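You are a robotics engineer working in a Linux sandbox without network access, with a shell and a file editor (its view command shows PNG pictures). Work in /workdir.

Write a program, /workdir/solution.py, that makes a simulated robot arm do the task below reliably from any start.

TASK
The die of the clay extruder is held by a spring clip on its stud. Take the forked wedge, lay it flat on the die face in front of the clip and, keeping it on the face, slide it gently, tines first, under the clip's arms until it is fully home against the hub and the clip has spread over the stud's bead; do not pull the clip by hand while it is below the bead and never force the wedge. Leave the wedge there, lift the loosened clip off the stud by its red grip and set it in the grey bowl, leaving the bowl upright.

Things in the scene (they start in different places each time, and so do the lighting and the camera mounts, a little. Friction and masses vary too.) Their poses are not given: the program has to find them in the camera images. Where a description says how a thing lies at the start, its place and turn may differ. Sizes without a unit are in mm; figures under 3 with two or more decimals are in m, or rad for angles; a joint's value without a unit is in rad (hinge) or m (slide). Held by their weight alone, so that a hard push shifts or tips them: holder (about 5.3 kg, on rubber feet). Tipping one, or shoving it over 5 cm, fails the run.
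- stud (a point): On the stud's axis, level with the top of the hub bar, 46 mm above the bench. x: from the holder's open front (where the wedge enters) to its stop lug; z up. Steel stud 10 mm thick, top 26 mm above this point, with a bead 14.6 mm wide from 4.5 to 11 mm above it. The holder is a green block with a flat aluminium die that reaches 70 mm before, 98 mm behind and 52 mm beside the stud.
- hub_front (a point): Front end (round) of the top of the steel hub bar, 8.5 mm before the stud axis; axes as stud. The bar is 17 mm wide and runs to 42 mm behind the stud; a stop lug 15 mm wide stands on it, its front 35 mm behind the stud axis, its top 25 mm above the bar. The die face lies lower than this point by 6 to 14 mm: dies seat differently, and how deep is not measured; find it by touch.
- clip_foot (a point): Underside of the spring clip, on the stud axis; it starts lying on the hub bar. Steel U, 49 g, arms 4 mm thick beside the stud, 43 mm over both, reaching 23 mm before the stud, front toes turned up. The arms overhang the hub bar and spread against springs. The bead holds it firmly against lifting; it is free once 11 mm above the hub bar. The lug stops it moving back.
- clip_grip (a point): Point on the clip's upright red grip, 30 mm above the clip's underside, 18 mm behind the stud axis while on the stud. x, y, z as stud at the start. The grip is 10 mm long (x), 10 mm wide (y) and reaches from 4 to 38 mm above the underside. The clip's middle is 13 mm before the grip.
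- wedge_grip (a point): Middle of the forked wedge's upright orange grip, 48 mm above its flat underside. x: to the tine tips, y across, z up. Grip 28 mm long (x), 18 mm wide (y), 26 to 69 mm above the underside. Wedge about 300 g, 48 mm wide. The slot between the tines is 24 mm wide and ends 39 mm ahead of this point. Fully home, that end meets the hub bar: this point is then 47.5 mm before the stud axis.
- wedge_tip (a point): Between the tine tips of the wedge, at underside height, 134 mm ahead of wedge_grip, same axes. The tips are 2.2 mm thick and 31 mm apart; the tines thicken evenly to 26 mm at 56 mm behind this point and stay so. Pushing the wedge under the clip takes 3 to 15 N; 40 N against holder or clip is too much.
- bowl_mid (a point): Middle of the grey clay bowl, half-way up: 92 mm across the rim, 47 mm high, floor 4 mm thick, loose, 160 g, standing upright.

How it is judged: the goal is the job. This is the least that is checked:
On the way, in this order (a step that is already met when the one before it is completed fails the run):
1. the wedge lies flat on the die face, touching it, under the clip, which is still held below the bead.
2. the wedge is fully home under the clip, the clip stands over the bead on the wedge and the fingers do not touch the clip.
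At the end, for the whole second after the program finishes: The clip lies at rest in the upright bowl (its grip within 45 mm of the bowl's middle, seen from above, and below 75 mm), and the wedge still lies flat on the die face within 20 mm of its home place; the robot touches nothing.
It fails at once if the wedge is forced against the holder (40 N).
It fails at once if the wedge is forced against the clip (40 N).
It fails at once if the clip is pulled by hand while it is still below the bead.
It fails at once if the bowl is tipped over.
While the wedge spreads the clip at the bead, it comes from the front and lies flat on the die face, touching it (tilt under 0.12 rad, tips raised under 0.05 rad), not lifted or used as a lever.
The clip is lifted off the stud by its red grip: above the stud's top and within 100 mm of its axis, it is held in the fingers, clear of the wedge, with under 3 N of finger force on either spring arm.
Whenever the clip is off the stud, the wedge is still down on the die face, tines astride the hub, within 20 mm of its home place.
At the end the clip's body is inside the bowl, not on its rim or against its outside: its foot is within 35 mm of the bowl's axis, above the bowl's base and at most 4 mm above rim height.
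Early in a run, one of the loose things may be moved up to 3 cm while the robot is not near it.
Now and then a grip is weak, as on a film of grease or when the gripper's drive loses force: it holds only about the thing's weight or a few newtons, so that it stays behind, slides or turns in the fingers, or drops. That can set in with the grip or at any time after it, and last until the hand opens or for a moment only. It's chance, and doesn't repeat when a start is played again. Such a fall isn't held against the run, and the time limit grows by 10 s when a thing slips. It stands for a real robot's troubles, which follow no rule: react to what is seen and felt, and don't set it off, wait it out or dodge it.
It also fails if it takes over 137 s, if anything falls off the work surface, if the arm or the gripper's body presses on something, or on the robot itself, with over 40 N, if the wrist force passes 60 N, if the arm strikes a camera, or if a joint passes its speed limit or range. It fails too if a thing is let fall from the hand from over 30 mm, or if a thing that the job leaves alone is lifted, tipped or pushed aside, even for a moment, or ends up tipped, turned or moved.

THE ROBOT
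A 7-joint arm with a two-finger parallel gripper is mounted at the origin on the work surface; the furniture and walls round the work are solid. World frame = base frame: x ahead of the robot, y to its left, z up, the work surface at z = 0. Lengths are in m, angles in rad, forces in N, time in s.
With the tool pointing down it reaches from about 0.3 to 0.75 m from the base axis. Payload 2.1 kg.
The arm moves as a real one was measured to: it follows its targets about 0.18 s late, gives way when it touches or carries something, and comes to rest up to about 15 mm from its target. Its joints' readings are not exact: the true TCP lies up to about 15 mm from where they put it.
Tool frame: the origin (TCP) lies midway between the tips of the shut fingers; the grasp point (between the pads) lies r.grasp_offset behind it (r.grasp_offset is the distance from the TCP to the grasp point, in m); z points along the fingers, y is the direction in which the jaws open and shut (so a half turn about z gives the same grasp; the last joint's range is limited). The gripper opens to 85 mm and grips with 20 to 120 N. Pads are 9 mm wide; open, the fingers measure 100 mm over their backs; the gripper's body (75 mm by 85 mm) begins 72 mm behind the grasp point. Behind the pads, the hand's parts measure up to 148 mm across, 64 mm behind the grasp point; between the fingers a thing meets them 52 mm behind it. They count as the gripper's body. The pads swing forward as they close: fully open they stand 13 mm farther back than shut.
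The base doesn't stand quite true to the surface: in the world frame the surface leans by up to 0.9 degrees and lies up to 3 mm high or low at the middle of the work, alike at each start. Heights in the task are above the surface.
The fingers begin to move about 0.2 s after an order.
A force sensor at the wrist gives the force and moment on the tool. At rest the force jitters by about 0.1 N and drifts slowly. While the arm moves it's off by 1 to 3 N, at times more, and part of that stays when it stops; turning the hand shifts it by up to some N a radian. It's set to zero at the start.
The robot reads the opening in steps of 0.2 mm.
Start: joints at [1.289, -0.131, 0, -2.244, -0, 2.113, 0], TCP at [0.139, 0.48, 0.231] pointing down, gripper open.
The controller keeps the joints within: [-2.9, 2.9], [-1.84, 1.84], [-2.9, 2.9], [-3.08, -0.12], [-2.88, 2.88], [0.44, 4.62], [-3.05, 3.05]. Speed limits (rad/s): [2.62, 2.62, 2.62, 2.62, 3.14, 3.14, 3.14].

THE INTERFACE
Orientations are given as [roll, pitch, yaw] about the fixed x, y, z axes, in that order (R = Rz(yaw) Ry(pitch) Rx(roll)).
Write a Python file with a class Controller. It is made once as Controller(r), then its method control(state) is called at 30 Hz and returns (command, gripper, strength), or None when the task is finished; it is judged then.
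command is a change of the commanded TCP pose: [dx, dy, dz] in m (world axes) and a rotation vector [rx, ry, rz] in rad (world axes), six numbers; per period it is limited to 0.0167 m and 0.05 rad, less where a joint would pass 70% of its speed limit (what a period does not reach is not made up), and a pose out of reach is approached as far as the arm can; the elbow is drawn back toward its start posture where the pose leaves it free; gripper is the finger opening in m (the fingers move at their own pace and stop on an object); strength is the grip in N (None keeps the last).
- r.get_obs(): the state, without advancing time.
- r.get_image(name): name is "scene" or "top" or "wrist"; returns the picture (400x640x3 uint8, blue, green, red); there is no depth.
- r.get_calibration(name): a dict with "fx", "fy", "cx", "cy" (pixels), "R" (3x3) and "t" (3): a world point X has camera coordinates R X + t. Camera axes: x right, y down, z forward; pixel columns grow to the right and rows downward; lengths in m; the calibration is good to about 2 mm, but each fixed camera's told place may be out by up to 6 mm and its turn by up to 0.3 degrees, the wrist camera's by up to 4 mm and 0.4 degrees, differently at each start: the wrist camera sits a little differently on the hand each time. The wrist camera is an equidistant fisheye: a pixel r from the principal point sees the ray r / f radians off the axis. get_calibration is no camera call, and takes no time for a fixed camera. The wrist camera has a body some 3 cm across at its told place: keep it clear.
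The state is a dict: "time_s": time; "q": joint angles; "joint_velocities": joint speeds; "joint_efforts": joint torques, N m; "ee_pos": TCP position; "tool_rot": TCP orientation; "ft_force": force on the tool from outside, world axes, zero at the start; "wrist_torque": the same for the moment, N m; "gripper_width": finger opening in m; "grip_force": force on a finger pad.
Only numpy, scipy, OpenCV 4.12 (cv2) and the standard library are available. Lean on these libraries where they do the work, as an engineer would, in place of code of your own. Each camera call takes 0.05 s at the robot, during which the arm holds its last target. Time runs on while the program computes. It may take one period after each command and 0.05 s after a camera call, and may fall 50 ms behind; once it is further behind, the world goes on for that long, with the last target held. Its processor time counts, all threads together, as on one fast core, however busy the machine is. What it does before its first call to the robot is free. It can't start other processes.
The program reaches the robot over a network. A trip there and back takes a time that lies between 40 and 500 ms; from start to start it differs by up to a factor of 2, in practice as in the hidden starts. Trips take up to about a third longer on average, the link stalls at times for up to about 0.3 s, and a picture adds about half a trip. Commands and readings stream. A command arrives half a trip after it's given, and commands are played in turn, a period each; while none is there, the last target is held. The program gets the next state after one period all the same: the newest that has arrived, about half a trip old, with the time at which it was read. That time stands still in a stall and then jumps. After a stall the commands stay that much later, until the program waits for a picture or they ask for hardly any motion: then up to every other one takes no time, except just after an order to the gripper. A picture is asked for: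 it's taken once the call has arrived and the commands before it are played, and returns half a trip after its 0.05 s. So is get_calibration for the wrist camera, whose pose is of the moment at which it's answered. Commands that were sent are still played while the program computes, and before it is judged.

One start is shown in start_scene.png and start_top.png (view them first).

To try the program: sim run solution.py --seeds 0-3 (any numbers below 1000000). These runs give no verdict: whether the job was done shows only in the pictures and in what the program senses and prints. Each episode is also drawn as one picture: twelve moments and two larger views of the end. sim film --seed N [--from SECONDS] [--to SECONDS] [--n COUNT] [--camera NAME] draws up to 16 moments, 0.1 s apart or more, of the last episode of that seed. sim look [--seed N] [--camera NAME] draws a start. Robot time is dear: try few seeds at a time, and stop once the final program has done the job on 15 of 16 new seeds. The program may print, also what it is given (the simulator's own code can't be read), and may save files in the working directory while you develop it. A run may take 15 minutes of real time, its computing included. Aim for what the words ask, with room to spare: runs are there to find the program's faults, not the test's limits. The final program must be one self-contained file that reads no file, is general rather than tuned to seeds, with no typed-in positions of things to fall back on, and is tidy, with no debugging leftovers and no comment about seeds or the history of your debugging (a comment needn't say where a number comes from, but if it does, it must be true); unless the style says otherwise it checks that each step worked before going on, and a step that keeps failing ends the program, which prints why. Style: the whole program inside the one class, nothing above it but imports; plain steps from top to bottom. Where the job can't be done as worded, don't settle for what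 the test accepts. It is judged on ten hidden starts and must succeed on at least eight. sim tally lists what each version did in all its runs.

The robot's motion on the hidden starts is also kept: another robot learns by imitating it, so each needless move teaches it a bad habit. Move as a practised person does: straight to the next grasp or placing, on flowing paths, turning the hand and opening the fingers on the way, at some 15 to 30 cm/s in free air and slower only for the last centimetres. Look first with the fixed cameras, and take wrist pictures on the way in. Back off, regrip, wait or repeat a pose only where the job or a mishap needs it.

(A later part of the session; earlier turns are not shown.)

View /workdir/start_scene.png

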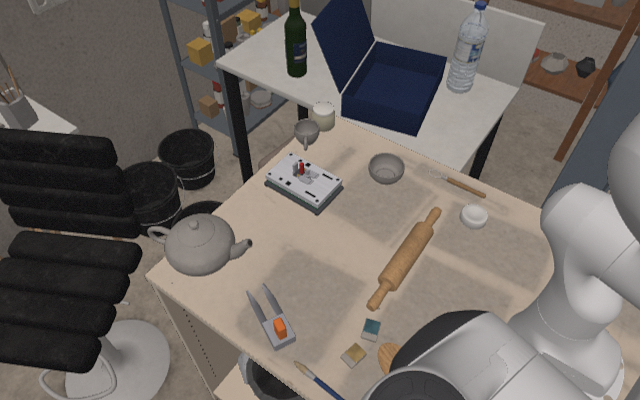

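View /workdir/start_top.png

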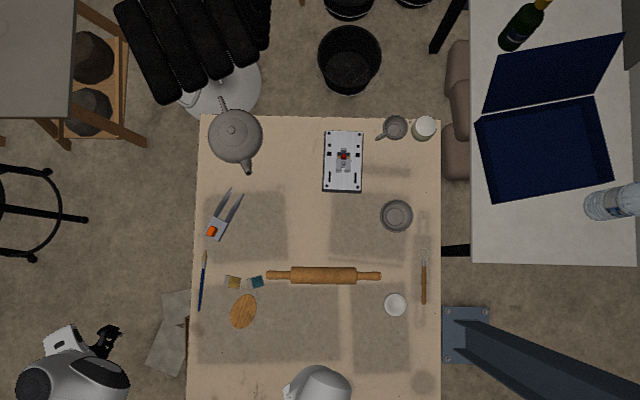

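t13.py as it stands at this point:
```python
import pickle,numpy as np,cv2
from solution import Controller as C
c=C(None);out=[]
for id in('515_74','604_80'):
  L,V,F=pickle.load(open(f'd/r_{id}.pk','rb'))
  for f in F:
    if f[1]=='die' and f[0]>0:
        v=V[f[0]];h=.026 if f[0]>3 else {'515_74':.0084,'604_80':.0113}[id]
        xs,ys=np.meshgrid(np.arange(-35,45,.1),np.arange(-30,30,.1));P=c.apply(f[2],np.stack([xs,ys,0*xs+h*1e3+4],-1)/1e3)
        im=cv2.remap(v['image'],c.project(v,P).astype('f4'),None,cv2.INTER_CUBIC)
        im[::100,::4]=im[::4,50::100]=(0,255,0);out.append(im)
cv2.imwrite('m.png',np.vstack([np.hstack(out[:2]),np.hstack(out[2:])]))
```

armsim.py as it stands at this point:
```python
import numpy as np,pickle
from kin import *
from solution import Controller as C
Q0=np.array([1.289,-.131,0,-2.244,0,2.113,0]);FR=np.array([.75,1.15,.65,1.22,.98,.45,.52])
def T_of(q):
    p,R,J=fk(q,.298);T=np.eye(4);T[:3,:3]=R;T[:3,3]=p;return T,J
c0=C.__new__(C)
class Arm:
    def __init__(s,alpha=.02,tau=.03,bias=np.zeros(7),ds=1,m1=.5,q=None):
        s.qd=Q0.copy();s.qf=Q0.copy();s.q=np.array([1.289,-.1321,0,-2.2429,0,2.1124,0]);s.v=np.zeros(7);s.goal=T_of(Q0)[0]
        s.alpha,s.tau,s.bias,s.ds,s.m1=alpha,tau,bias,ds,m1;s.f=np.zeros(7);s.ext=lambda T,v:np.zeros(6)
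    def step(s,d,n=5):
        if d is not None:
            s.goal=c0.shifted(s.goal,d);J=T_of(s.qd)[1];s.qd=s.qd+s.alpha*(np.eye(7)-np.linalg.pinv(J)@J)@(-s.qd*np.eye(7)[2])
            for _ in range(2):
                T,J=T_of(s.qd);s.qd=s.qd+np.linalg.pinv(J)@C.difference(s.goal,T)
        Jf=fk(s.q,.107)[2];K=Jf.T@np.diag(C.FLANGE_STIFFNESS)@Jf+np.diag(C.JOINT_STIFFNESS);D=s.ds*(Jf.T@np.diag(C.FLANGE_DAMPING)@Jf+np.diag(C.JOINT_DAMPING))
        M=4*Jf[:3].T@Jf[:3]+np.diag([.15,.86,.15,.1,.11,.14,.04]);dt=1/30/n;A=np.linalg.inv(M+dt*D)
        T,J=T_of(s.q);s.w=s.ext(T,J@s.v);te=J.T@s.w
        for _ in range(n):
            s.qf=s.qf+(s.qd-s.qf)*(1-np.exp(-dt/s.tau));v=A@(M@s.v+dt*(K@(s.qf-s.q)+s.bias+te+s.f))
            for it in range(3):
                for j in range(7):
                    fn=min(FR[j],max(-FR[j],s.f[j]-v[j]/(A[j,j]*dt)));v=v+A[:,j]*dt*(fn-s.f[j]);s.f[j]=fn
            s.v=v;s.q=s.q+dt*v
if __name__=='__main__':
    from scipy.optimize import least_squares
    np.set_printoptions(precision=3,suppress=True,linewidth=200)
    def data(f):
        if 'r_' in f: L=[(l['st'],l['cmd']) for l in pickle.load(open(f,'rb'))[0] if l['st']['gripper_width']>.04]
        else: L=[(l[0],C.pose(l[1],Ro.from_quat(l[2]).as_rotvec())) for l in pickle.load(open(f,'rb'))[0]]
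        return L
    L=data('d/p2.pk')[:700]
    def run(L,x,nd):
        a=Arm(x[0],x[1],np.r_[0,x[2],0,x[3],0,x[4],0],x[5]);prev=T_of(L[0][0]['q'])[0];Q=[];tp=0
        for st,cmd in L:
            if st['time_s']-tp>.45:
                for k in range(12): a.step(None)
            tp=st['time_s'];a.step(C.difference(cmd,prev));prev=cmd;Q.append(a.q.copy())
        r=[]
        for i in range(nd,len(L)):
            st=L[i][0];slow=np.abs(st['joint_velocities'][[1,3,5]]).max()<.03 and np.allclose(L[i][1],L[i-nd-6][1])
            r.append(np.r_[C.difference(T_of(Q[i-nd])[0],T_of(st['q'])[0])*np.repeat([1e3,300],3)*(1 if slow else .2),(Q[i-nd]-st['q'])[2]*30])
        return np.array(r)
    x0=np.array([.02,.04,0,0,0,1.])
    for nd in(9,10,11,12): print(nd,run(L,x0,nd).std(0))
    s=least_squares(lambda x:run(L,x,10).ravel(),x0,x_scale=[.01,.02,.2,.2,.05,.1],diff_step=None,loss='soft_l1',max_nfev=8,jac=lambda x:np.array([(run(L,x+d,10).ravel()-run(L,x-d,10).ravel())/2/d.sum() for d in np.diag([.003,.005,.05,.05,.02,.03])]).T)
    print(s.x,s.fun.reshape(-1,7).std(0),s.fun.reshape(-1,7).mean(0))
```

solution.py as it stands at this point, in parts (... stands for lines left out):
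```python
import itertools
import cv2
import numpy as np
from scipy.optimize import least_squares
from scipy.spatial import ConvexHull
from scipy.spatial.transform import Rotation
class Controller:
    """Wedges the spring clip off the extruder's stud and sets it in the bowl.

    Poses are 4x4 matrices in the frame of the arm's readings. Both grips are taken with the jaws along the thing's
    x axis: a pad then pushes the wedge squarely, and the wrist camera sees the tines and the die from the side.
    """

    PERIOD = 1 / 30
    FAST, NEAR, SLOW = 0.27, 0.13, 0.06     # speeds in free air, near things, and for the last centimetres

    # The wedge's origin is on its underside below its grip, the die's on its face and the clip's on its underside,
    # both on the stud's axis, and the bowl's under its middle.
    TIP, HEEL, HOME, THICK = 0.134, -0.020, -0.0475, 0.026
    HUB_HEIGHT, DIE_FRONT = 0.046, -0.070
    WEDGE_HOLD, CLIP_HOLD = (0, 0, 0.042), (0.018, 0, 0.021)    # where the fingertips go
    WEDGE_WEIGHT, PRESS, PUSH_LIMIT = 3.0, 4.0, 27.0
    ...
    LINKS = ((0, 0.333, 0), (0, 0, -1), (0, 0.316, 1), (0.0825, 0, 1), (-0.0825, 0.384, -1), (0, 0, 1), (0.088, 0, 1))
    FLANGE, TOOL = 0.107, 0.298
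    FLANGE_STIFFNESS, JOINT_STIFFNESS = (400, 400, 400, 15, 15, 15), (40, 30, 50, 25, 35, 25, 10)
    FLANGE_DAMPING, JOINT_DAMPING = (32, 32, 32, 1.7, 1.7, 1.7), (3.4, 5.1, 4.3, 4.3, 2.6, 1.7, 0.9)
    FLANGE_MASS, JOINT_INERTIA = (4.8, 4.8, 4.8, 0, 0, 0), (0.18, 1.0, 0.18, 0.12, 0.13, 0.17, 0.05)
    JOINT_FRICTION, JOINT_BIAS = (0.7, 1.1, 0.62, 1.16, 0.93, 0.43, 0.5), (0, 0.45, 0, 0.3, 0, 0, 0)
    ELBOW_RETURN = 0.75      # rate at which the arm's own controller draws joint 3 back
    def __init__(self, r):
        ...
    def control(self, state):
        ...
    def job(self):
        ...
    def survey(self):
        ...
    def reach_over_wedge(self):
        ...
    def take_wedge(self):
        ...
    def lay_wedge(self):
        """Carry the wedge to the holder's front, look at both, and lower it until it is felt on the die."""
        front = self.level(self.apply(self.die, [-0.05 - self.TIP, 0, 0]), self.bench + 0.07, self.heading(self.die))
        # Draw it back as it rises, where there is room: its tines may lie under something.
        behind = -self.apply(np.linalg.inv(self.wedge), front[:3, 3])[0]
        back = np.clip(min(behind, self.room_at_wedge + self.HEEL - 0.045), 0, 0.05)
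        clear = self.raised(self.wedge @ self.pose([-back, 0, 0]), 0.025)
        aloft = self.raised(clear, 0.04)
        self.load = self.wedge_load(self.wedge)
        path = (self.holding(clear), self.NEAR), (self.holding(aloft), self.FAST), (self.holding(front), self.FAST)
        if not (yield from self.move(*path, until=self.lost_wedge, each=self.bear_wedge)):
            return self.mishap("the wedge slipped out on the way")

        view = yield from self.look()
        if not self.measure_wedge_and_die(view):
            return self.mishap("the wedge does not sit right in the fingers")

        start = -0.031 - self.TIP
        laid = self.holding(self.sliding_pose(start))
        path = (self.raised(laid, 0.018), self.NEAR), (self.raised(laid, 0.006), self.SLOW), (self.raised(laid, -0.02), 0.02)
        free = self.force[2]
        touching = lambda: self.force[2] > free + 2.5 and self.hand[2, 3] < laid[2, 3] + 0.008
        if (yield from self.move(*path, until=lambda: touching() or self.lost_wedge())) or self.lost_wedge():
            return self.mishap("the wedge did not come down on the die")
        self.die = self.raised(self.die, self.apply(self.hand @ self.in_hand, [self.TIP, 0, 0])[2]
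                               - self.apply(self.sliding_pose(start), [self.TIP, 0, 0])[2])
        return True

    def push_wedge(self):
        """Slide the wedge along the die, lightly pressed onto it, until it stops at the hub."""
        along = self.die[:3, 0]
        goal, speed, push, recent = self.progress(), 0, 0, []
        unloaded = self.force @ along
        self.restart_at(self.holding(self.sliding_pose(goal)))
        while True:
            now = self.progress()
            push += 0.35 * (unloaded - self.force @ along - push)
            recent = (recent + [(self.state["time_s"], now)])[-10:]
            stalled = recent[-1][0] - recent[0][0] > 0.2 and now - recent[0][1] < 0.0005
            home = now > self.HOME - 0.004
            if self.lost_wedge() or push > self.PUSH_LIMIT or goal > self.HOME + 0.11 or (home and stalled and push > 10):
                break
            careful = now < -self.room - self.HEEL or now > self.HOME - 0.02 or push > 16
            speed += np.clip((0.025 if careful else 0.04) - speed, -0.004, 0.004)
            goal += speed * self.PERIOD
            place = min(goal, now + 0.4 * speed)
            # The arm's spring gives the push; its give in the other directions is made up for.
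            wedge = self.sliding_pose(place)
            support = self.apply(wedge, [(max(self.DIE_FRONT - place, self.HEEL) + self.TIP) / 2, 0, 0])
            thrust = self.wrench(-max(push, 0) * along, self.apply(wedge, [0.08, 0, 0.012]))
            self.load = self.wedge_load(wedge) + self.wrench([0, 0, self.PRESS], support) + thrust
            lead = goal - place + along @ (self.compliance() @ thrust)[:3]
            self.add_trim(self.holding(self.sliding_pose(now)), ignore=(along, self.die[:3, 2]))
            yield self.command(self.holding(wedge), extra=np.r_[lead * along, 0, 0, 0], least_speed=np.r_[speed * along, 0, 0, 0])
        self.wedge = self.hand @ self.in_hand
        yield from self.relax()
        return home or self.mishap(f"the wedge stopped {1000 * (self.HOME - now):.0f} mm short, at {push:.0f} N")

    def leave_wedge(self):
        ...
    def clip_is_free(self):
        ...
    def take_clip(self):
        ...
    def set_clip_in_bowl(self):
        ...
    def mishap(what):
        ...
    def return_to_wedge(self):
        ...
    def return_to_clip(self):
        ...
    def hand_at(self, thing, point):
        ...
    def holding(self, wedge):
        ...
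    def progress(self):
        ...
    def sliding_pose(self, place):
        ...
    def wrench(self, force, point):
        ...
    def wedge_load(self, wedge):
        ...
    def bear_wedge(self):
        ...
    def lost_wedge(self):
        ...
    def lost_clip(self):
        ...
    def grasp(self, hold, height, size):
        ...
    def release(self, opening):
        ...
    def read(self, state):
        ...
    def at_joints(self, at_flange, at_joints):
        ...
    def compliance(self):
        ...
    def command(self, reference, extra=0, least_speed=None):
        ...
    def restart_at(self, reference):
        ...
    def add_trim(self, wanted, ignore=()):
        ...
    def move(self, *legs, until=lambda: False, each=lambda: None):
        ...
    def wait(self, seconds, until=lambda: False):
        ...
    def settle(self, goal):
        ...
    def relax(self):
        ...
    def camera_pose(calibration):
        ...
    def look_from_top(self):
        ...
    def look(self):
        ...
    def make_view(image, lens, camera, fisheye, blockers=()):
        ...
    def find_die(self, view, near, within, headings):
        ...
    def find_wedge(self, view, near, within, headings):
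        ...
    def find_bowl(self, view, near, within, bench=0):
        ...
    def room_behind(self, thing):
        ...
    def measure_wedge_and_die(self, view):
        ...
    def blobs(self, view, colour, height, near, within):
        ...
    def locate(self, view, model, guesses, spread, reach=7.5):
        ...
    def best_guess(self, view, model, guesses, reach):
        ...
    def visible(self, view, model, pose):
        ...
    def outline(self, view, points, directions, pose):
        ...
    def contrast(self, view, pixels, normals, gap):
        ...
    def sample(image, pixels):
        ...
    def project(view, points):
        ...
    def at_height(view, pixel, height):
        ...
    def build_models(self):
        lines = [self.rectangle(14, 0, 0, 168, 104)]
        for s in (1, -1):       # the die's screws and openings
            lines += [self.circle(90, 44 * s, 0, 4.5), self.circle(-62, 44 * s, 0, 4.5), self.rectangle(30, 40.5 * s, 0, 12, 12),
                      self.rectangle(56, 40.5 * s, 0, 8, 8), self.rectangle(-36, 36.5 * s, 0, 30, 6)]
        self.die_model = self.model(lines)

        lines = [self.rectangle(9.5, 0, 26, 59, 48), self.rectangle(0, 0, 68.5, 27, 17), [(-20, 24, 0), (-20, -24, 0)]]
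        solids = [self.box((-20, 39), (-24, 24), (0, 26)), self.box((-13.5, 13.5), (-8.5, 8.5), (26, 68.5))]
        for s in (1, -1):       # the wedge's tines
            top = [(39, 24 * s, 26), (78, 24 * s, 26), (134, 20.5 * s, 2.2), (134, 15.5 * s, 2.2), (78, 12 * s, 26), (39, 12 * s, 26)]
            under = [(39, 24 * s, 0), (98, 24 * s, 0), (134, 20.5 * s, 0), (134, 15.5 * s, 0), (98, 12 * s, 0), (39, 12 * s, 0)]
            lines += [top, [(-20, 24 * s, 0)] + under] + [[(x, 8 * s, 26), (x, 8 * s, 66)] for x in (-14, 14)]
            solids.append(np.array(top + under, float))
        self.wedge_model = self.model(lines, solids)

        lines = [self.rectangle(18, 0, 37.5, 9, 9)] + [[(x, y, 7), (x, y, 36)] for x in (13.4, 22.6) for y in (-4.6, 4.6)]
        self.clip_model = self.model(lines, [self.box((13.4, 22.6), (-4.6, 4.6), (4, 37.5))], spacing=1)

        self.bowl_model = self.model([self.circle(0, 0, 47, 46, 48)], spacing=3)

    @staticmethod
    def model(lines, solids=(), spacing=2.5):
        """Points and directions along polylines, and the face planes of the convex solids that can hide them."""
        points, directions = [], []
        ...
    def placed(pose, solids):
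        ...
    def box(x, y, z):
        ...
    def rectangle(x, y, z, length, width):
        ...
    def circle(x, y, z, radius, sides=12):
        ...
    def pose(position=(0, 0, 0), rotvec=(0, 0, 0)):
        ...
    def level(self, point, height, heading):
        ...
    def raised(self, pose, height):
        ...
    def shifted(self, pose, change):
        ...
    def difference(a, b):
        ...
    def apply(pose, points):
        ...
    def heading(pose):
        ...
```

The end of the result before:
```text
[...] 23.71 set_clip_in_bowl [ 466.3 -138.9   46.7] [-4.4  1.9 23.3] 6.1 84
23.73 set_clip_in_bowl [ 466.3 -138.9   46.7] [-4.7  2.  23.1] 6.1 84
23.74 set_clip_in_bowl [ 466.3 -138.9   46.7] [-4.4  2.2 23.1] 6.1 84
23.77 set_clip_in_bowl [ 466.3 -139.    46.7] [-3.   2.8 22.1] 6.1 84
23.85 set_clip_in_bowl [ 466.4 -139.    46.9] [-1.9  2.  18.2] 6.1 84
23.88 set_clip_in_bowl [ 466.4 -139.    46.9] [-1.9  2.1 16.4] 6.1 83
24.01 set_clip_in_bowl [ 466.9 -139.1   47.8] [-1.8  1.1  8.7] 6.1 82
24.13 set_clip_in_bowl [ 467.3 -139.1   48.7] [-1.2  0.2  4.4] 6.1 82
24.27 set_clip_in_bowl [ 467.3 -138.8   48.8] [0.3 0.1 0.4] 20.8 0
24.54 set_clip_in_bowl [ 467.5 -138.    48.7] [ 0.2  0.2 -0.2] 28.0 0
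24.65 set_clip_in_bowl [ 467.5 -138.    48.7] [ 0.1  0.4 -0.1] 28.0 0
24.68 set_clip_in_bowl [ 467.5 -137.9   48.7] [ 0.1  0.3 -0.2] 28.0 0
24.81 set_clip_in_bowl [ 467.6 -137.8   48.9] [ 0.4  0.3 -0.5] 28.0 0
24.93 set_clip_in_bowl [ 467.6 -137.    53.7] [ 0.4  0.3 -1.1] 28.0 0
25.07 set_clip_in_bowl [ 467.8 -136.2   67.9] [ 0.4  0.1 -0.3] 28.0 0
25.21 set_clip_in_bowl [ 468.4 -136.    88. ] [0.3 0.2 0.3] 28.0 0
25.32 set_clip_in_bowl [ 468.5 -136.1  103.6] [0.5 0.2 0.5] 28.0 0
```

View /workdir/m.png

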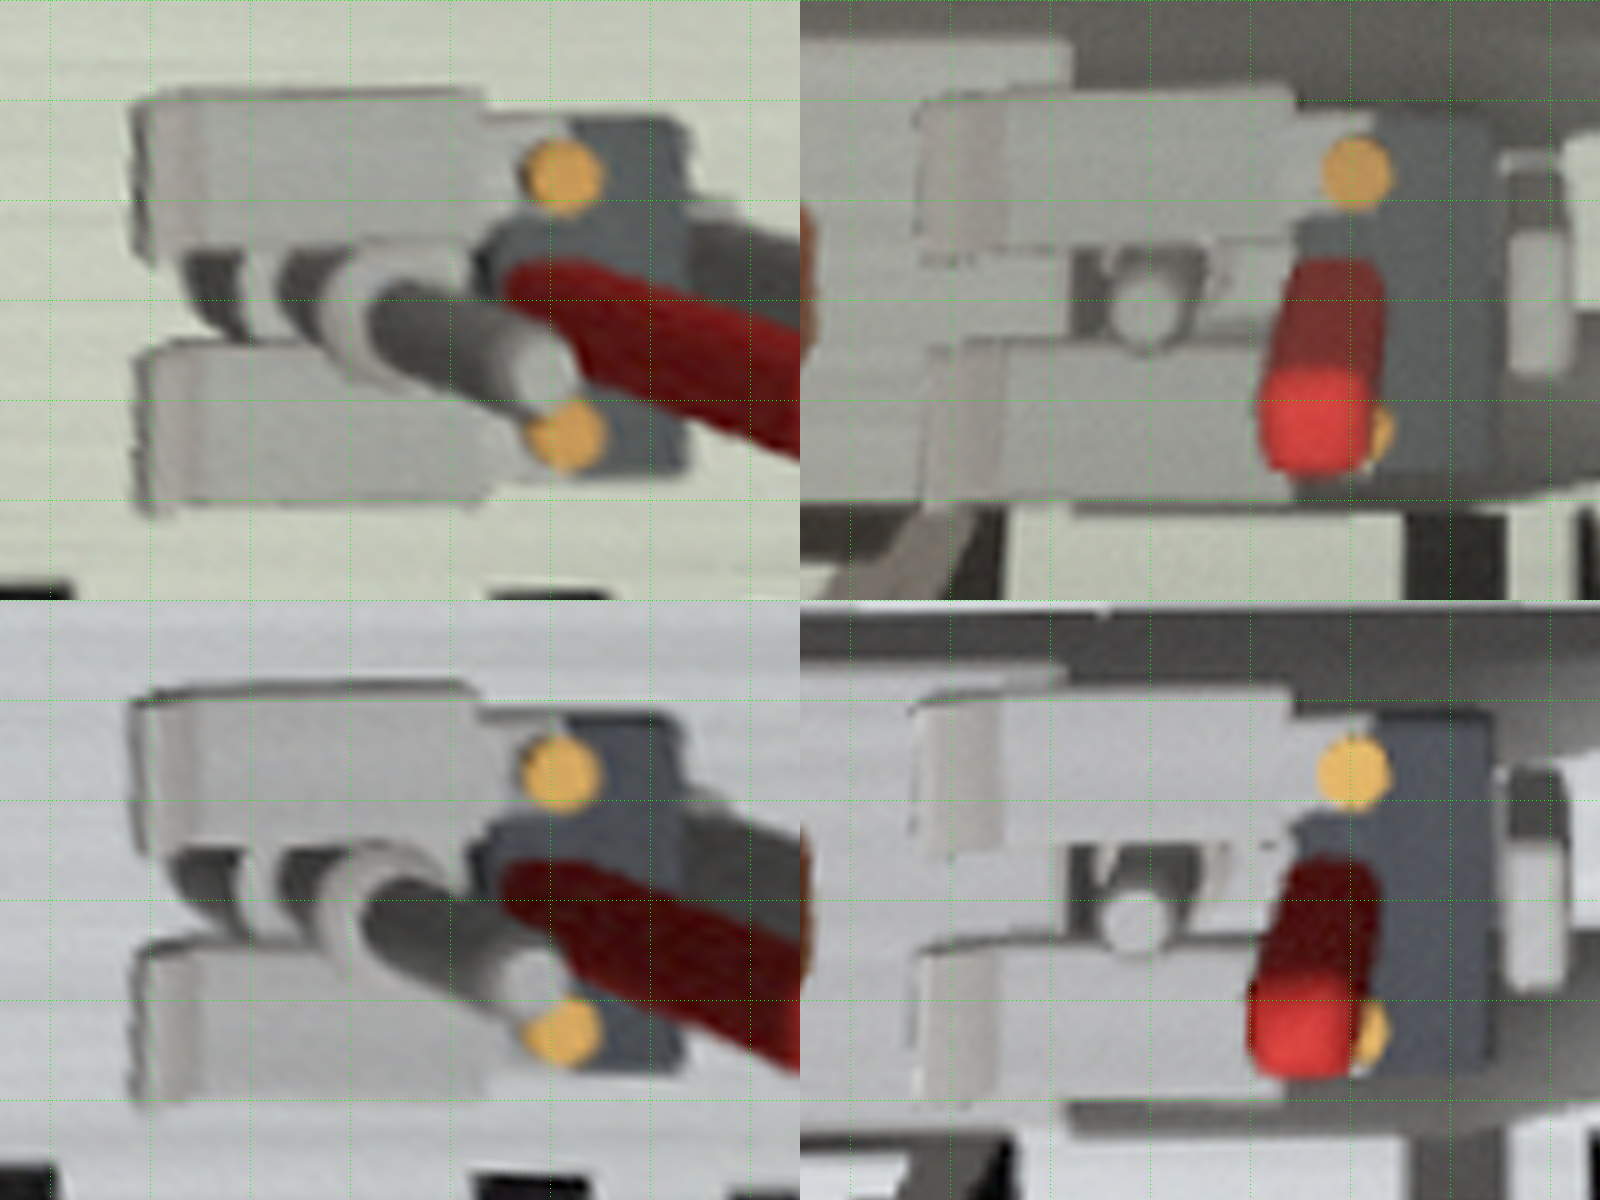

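```bash
cd /workdir; python3 - <<'E'
s=open('solution.py').read()
a=s.index("        lines = [self.rectangle(18, 0, 37.5, 9, 9)]");b=s.index("        self.bowl_model =")
s=s[:a]+'''        lines = [self.rectangle(18, 0, 37.5, 9, 9), [(22, 18, 4), (34, 18, 4), (34, -18, 4), (22, -18, 4)]]
        for s in (1, -1):       # the clip's arms, their pins, and the sides of its grip
            lines += [[(14, 18 * s, 4), (14, 20.3 * s, 4), (-15, 20.3 * s, 4)], [(-15, 5 * s, 4), (12, 5 * s, 4)],
                      self.circle(20.5, 13 * s, 5, 3.5)] + [[(x, 4.4 * s, 7), (x, 4.4 * s, 36)] for x in (13.4, 22.6)]
        solids = [self.box((13.4, 22.6), (-4.4, 4.4), (4, 37.5)), self.box((-22, 34), (-20.3, 20.3), (0, 4))]
        self.clip_model = self.model(lines, solids, spacing=1.5)

'''+s[b:]
open('solution.py','w').write(s)
E
cat > t14.py <<'E'
import pickle,numpy as np,cv2
from solution import *
np.set_printoptions(precision=1,suppress=True)
c=Controller(None);out=[]
def sh(T): return np.r_[T[:3,3],Rotation.from_matrix(T[:3,:3]).as_euler('xyz')]*1e3
def mk(v): return c.make_view(v['image'],dict(fx=v['focal'][0],fy=v['focal'][1],cx=v['centre'][0],cy=v['centre'][1]),v['camera'],v['fisheye'],v['blockers'])
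def draw(v,view,items,z=4,size=(150,160)):
    o=cv2.resize(v['image'],None,fx=z,fy=z,interpolation=cv2.INTER_CUBIC);al=[]
    for m,T in items:
        uv=c.project(view,c.apply(T,c.visible(view,m,T)[0]));al.append(uv)
        for u in uv: cv2.circle(o,tuple(np.round((u+.5)*z-.5).astype(int)),1,(0,255,0),-1)
    k=np.vstack(al);k=(k.min(0)+k.max(0))/2;x=int(np.clip(k[0]-size[1]/2,0,640-size[1]));y=int(np.clip(k[1]-size[0]/2,0,400-size[0]))
    return o[y*z:(y+size[0])*z,x*z:(x+size[1])*z]
if __name__=='__main__':
 for id in('515_74','604_80'):
  L,V,F=pickle.load(open(f'd/r_{id}.pk','rb'));print('contact z',min(l['hand'][2,3] for l in L[-200:]),max(l['st']['ft_force'][2] for l in L[-200:]))
  for f in F:
    if f[1]=='die' and f[0]>0:
        v=V[f[0]];view=mk(v);T,fo=c.locate(view,c.clip_model,[f[2]@c.pose([0,0,z]) for z in np.arange(.005,.03,.002)],[.002,.002,.01,.02,.02,.05],0);print(sh(np.linalg.inv(f[2])@T),fo);out.append(draw(v,view,[(c.clip_model,T)]));die=f[2]
  B=F[-1][2];print(sh(B),sh(die));v=V[-1];view=mk(v);B,fo=c.locate(view,c.bowl_model,[B],[.01,.01,.01,1e-4,1e-4,1e-4]);print('bowl',sh(B),fo)
  p=c.blobs(view,'red',.045,B[:3,3],.05)[0]
  T,fo=c.locate(view,c.clip_model,[c.level(p,.02,c.heading(die)+a)@c.pose([-.018,0,0]) for a in(-.2,-.1,0,.1,.2)],[.01,.01,.01,.1,.1,.1]);print('clip in bowl',sh(np.linalg.inv(c.level(B[:3,3],B[2,3],c.heading(die)))@T),fo);out.append(draw(v,view,[(c.clip_model,T),(c.bowl_model,B)]))
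 cv2.imwrite('m.png',np.vstack([np.hstack(out[:3]),np.hstack(out[3:])]))
E
python3 t14.py
```

View /workdir/m.png

```text
contact z 0.04671489658630875 23.707600092294275
[-3.6 -1.3 12.1 33.5 -1.7  9.3] 0.8379629629629629
[ 1.4 -4.5 39.6 -5.8 23.3 31.2] 0.8009478672985783
[ 447.4 -143.3   -7.1    0.     0.    -0. ] [527.8  63.3  40.5 -29.1 -26.3 264.3]
bowl [ 456.9 -143.8   -5.2    0.     0.     0. ] 0.8202247191011236
clip in bowl [-7.4  0.4 35.8 -3.3 26.3 14.7] 0.9684684684684685
contact z 0.04415621189220681 20.24786451845262
[-1.3 -1.  12.4 25.4  2.2  8.1] 0.7953488372093023
[ 0.6 -0.9 27.3 15.3 11.  11.5] 0.8657407407407407
[469.7 248.7  -5.5   0.    0.   -0. ] [ 608.    74.7   37.9  -21.   -27.1 -255.3]
bowl [476.  249.7  -8.2   0.    0.   -0. ] 0.8289473684210527
clip in bowl [-7.7  1.2 35.1 10.6 47.   2.7] 0.95
```

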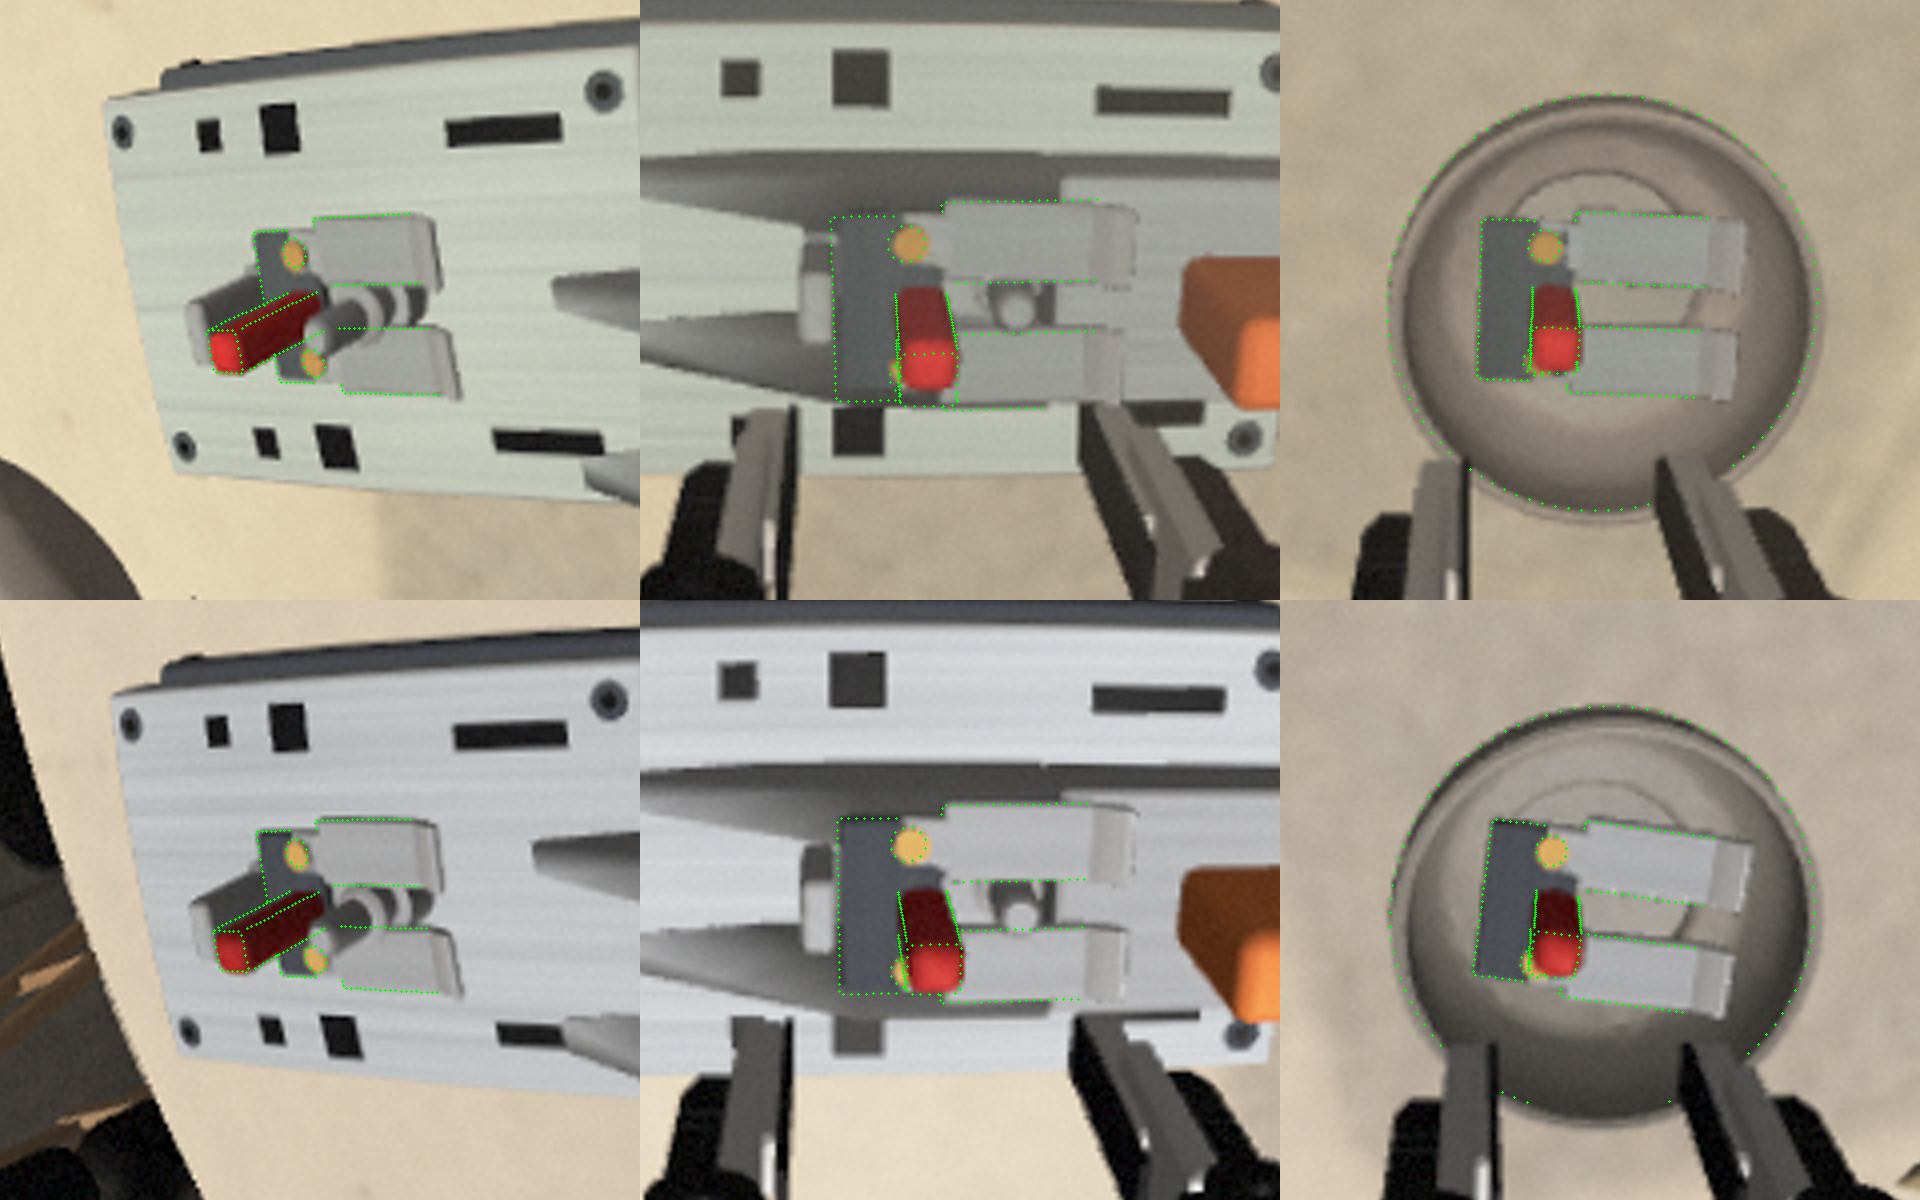

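```bash
cd /workdir; cat > t15.py <<'E'
from t14 import *
L,V,F=pickle.load(open('d/r_604_80.pk','rb'))
px=[(np.array([1273-1000,937-600])+[100,250])/2.5,(np.array([348,1413-1200])+[100,250])/2.5]
A=[];b=[]
for v,p in zip(V[-2:],px):
    print([c.at_height(v,p,h)*1e3 for h in(.06,.08,.1)])
_,pics=pickle.load(open('d/p1.pk','rb'))
for n,im,cal,st in pics[1:3]:
    v=c.make_view(im,cal,c.camera_pose(cal),False)
    print(n,[c.project(v,np.array(p)) for p in([.58,.215,.06],[.58,.215,.1])])
d=pickle.load(open('d/p0_0.pk','rb'))
for n,(col,row) in(('top',(192,296)),('scene',(258,243))):
    cal=d[n][1];v=c.make_view(d[n][0],cal,c.camera_pose(cal),False);p=c.project(v,np.array([.8-.0007*row,.35-.0007*col,.02]));print(n,[c.at_height(v,p,h)*1e3 for h in(.06,.08,.1)])
E
python3 t15.py
python3 - <<'E'
s=open('armsim.py').read()
s=s.replace("""        T,J=T_of(s.q);s.w=s.ext(T,J@s.v);te=J.T@s.w
        for _ in range(n):
""","""        T0,J=T_of(s.q);q0=s.q.copy()
        for _ in range(n):
            s.w=s.ext(c0.shifted(T0,J@(s.q-q0)),J@s.v);te=J.T@s.w
""")
open('armsim.py','w').write(s)
E
cat > tunepush.py <<'E'
from armsim import *
from multiprocessing import Pool
import sys
np.set_printoptions(precision=1,suppress=True,linewidth=200)
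def trial(arg):
    P,seed=arg;rng=np.random.default_rng(seed);c=C(None);c.__dict__.update(P);c.mishap=lambda w:False
    a=Arm(.025,.045,np.array([0,rng.uniform(0,.4),0,rng.uniform(.35,.5),0,0,0]),1.08);hist=[];R=[];nd=int(rng.integers(8,15))
    def st():
        T=T_of(a.q)[0];return dict(time_s=len(hist)/30,q=a.q.copy(),ee_pos=T[:3,3],tool_rot=Ro.from_matrix(T[:3,:3]).as_euler('xyz'),ft_force=a.w[:3]+rng.normal(size=3)*.3,gripper_width=.0254,grip_force=80)
    def go(g,n):
        for o in g:
            a.step(o[0],n);hist.append(st());c.read(hist[max(0,len(hist)-nd-1)])
    a.w=np.zeros(6);c.read(st());c.reference=c.commanded=c.hand
    c.die=c.level([rng.uniform(.49,.64),rng.uniform(-.1,.1)],.036,rng.uniform(-.3,.3));die=c.die@c.pose([0,0,rng.normal()*.001],[0,rng.normal()*.008,0]);Di=np.linalg.inv(die)
    c.in_hand=np.linalg.inv(c.hand_at(np.eye(4),c.WEDGE_HOLD));c.depth=rng.uniform(.006,.014);c.room=P.get('rm',.25);c.bench=0
    Fm=rng.uniform(8,16);x0=-.151+(c.depth-.0022)/.425;S=dict(snap=False)
    def ext(T,v):
        W=T@c.in_hand;w=np.zeros(6);loc=Di@W;x=loc[0,3]
        def add(f,p): w[:3]+=f;w[3:]+=np.cross(p-T[:3,3],f)
        vel=lambda p:v[:3]+np.cross(v[3:],p-T[:3,3])
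        add(np.array([0,0,-3.]),c.apply(W,[.03,0,.015]));N=0
        for px in(.134,min(.134,max(-.02,-.07-x))):
            p=c.apply(W,[px,0,0]);z=c.apply(Di,p)[2]
            if z<0: n=max(0,-2e4*z-60*vel(p)[2]);N+=n;add(n*(die[:3,2]-.12*vel(p)/(np.linalg.norm(vel(p))+.003)),p)
        pc=c.apply(W,[-.017-x,0,.012]);u=(c.apply(Di,pc)[0]*0+x-x0)/.016;S['snap']|=u>1
        F=Fm*max(u,0) if not S['snap'] else 0
        add(-F*die[:3,0]-1.6*F*die[:3,2],pc);H=max(0,2e4*(x+.0475));add(-H*die[:3,0],c.apply(W,[.039,0,.005]))
        R.append([len(hist)/30,x*1e3,loc[1,3]*1e3,c.apply(loc,[.134,0,0])[2]*1e3,*(Ro.from_matrix(loc[:3,:3]).as_euler('xyz')*1e3),N,F,H,(c.apply(W,[-.02,0,0])[2])*1e3]);return w
    front=c.holding(c.level(c.apply(c.die,[-.19,.005,0]),.07,c.heading(c.die)))
    go(c.move((front,.27)),3);a.ext=ext;c.bear_wedge();go(c.wait(1.5),3);R.clear()
    go(c.lower_wedge(),16);i0=len(R);t0=len(hist);go(c.push_wedge(),16);t=(len(hist)-t0)/30;go(c.wait(.3),16);R=np.array(R);Q=R[i0:]
    if P.get('show'): print(R[::64])
    return [t,Q[-1,1],np.abs(Q[:,2]).max(),Q[:,5].min(),Q[:,5].max(),Q[Q[:,8]>0,5].max(),Q[:,3].max(),(Q[:,7]==0).sum()/480*10,Q[:,7].max(),np.convolve(Q[:,9],np.ones(20)/20,'same').max(),Q[-1,9]]
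if __name__=='__main__':
  print('time xend |y| pitchmin pitchmax pitch@bead tipz off(0.1s) N home Hend')
  with Pool(4) as p:
    for P in eval(sys.argv[1]):
        E=np.array(p.map(trial,[(P,s) for s in range(1 if P.get('show') else 8)]));print(P);print('  ',E.mean(0),'\n  ',E.min(0),'\n  ',E.max(0))
E
python3 - <<'E'
s=open('solution.py').read()
s=s.replace('''            return self.mishap("the wedge does not sit right in the fingers")

''','''            return self.mishap("the wedge does not sit right in the fingers")
        return (yield from self.lower_wedge())

    def lower_wedge(self):
''')
s=s.replace("thrust = self.wrench(-max(push, 0) * along,","thrust = self.wrench(-self.TS*max(push, 0) * along,").replace("self.wrench([0, 0, self.PRESS], support)","self.wrench([0, 0, self.PRESS+self.PP*max(push,0)], support)").replace("else 0.04)","else self.VP)").replace("push > 10","push > 6").replace("self.HOME - 0.004","self.HOME - 0.008").replace("    PERIOD = 1 / 30\n","    PERIOD = 1 / 30\n    TS,PP,VP=1,0,.04\n")
open('solution.py','w').write(s)
E
export OMP_NUM_THREADS=1; time python3 tunepush.py "[dict(show=1),{},dict(TS=.7),dict(TS=.4),dict(PRESS=7),dict(TS=.7,PRESS=7),dict(TS=.7,PRESS=6,PP=.3),dict(TS=.7,PRESS=7,VP=.03)]"
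```

```text
[array([618.9, 210.9,  60. ]), array([604.9, 204.2,  80. ]), array([590.8, 197.4, 100. ])]
[array([612.7, 205. ,  60. ]), array([602. , 201.8,  80. ]), array([591.3, 198.5, 100. ])]
top [array([248.1, 179.5]), array([246.3, 177.4])]
scene [array([228.2, 265. ]), array([225.2, 254.5])]
top [array([586.9, 210.5,  60. ]), array([583.9, 207.9,  80. ]), array([581. , 205.4, 100. ])]
scene [array([608.3, 188. ,  60. ]), array([597.6, 197.3,  80. ]), array([586.8, 206.6, 100. ])]
time xend |y| pitchmin pitchmax pitch@bead tipz off(0.1s) N home Hend
[[   3.9 -190.2    4.7   35.4   -1.4    6.5   -0.1    0.     0.     0.    70.1]
 [   4.1 -190.1    4.5   35.2   -2.1    6.4   -0.1    0.     0.     0.    69.9]
 [   4.2 -187.5    3.6   33.2   -2.9    6.1   -0.5    0.     0.     0.    67.9]
 [   4.3 -177.9    1.4   27.8   -3.2    8.7   -1.2    0.     0.     0.    62.9]
 [   4.5 -167.6   -0.7   18.5   -3.3   12.    -1.1    0.     0.     0.    54.2]
 [   4.6 -164.6   -0.9    9.3   -3.    14.3   -0.4    0.     0.     0.    45.3]
 [   4.7 -164.5   -0.     4.6   -1.6   15.2    0.4    0.     0.     0.    40.7]
 [   4.9 -164.6    0.4    2.4   -0.4   13.9    0.6    0.     0.     0.    38.3]
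 [   5.  -164.8    0.3    0.2    0.1   13.1    0.5    0.     0.     0.    36.1]
 [   5.1 -162.8    0.5   -0.1    1.     7.4    0.4    2.3    0.     0.    34.8]
 [   5.3 -160.8    0.8   -0.1    2.     2.1    0.3    3.3    0.     0.    34. ]
 [   5.4 -159.2    1.    -0.1    2.8   -2.4    0.2    5.4    0.     0.    33.4]
 [   5.5 -159.3    0.8   -0.1    1.9   -1.5    0.4    4.3    0.     0.    33.5]
 [   5.7 -159.3    0.1   -0.2   -0.6    7.2    0.2    3.8    0.     0.    34.8]
 [   5.8 -156.1   -0.8   -0.2   -3.9   13.1    0.1    3.8    0.     0.    35.7]
 [   5.9 -151.    -1.5   -0.2   -5.5   15.1   -0.3    4.3    0.     0.    36. ]
 [   6.1 -145.2   -1.8   -0.2   -6.    16.7   -0.6    4.4    0.     0.    36.3]
 [   6.2 -140.    -1.8   -0.5   -6.1   18.8   -0.8    9.8    1.8    0.    36.4]
 [   6.3 -138.1   -1.6   -0.6   -5.2   24.8   -1.4   12.8    3.6    0.    37.1]
 [   6.5 -137.    -1.3   -0.7   -3.6   30.7   -1.8   14.8    4.6    0.    37.9]
 [   6.6 -135.4   -1.    -0.9   -2.1   34.8   -2.    18.     6.2    0.    38.4]
 [   6.7 -134.1   -0.8   -1.    -1.2   35.1   -2.1   19.3    7.3    0.    38.4]
 [   6.9 -133.7   -0.6   -0.9   -0.4   35.    -2.2   18.9    7.7    0.    38.4]
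 [   7.  -132.9   -0.4   -1.     0.3   34.7   -2.    19.4    8.4    0.    38.3]
 [   7.1 -131.9   -0.2   -1.     0.8   33.4   -1.7   20.5    9.4    0.    38.1]
 [   7.3 -130.6   -0.    -1.1    1.3   31.4   -1.4   22.7   10.6    0.    37.7]
 [   7.4 -129.2    0.2   -1.3    1.7   30.9   -1.1   25.2   11.9    0.    37.5]
 [   7.5 -127.6    0.4   -1.4    1.9   30.4   -0.7   27.7   13.4    0.    37.3]
 [   7.7 -126.2    0.5   -1.5    2.    29.3   -0.3   29.8   14.7    0.    37. ]
 [   7.8  -98.5    1.2   13.5    4.3  -31.9    0.4    0.     0.     0.    42.7]
 [   7.9  -76.6    0.8   19.8    3.3  -67.8    0.1    0.     0.     0.    43.6]
 [   8.1  -69.5    0.5   17.9    2.   -75.     0.     0.     0.     0.    40.7]
 [   8.2  -65.     0.1   14.     0.3  -60.8    0.5    0.     0.     0.    38.9]
 [   8.3  -59.7   -1.1    4.    -3.8  -16.4    0.9    0.     0.     0.    35.8]
 [   8.5  -49.9   -1.5   -0.2   -6.8    4.5    1.3    5.2    0.     0.    34.9]
 [   8.6  -47.5   -1.3   -0.1   -7.6   20.5    1.3    1.     0.     0.    37.5]
 [   8.7  -47.3   -1.2   -0.4   -8.1   32.     1.2    7.6    0.     4.9   38.9]
 [   8.9  -47.1   -1.2   -0.4   -8.7   43.2    1.1    8.8    0.     7.1   40.6]
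 [   9.   -47.1   -1.2   -0.4   -8.7   46.8    1.     8.3    0.     7.6   41.2]
 [   9.1  -47.1   -1.1   -0.4   -8.2   46.8    0.8    8.4    0.     7.9   41.2]
 [   9.3  -47.1   -1.1   -0.4   -7.7   46.8    0.7    8.4    0.     8.3   41.2]
 [   9.4  -47.1   -1.1   -0.4   -7.7   46.8    0.7    8.4    0.     8.3   41.2]
 [   9.5  -47.1   -1.1   -0.4   -7.7   47.     0.7    8.     0.     7.1   41.2]
 [   9.7  -47.2   -1.1   -0.3   -7.7   47.2    0.7    6.7    0.     5.2   41.3]
 [   9.8  -47.3   -1.    -0.3   -7.9   47.2    1.2    6.6    0.     5.    41.3]]
{'show': 1}
   [  4.2 -47.3   1.8 -75.   47.2  35.3  19.8   7.1  30.   10.8   4.9] 
   [  4.2 -47.3   1.8 -75.   47.2  35.3  19.8   7.1  30.   10.8   4.9] 
   [  4.2 -47.3   1.8 -75.   47.2  35.3  19.8   7.1  30.   10.8   4.9]
{}
   [  4.2 -47.3   2.1 -52.3  38.6  28.2  13.8   6.8  24.5   9.7   4.1] 
   [  4.1 -47.4   1.6 -80.7  27.6  23.5   9.1   5.5  21.2   7.3   2.4] 
   [  4.4 -47.2   2.8 -24.6  58.9  35.3  19.8   7.4  30.   13.3   5.4]
{'TS': 0.7}
   [  4.2 -47.3   2.  -32.6  30.9  29.3   9.1   5.6  26.3   9.5   4.1] 
   [  4.1 -47.4   1.4 -57.1  24.8  24.7   5.3   4.6  22.9   8.    2.4] 
   [  4.4 -47.2   2.9 -23.6  44.9  36.4  14.    6.5  31.9  12.6   5.4]
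{'TS': 0.4}
   [  4.3 -47.3   2.2 -18.1  32.4  32.4   5.3   3.9  28.3  10.2   4.2] 
   [  4.2 -47.4   1.7 -28.   26.8  26.8   2.9   2.6  24.7   8.6   2.3] 
   [  4.3 -47.2   3.4  -9.8  39.6  39.6   8.8   4.9  34.   11.7   5.2]
{'PRESS': 7}
   [  4.2 -47.3   2.2 -43.6  34.6  27.2   8.7   4.4  26.9  10.8   4.3] 
   [  4.  -47.4   1.6 -72.4  22.9  22.6   5.2   3.4  23.7   8.4   2.9] 
   [  4.5 -47.2   3.1 -24.   59.3  34.3  14.    5.8  32.5  15.    5.6]
{'TS': 0.7, 'PRESS': 7}
   [  4.2 -47.3   2.3 -26.9  30.1  28.5   5.2   3.2  28.8   9.8   4.3] 
   [  4.1 -47.4   1.7 -48.   24.1  24.1   2.5   1.9  25.4   8.2   2.6] 
   [  4.5 -47.2   3.1 -18.2  45.5  35.8   9.3   4.3  34.4  13.6   5.5]
{'TS': 0.7, 'PRESS': 6, 'PP': 0.3}
   [  4.2 -47.3   2.3 -23.4  29.9  28.8   3.5   1.9  30.5   9.8   4.3] 
   [  4.1 -47.4   1.7 -41.   24.2  24.2   1.8   1.3  27.2   8.2   2.7] 
   [  4.5 -47.2   3.2 -16.5  42.5  36.    5.9   2.6  36.7  13.5   5.5]
{'TS': 0.7, 'PRESS': 7, 'VP': 0.03}
   [  5.2 -47.3   2.3 -28.9  26.4  22.8   5.6   3.3  28.2   9.8   4.1] 
   [  5.1 -47.4   1.5 -46.7  19.6  19.6   3.    2.4  25.2   8.4   2.1] 
   [  5.4 -47.2   3.8 -18.3  40.   29.7  10.2   4.1  33.4  11.4   5.3]

real	0m20.630s
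user	1m15.557s
sys	0m0.114s
```

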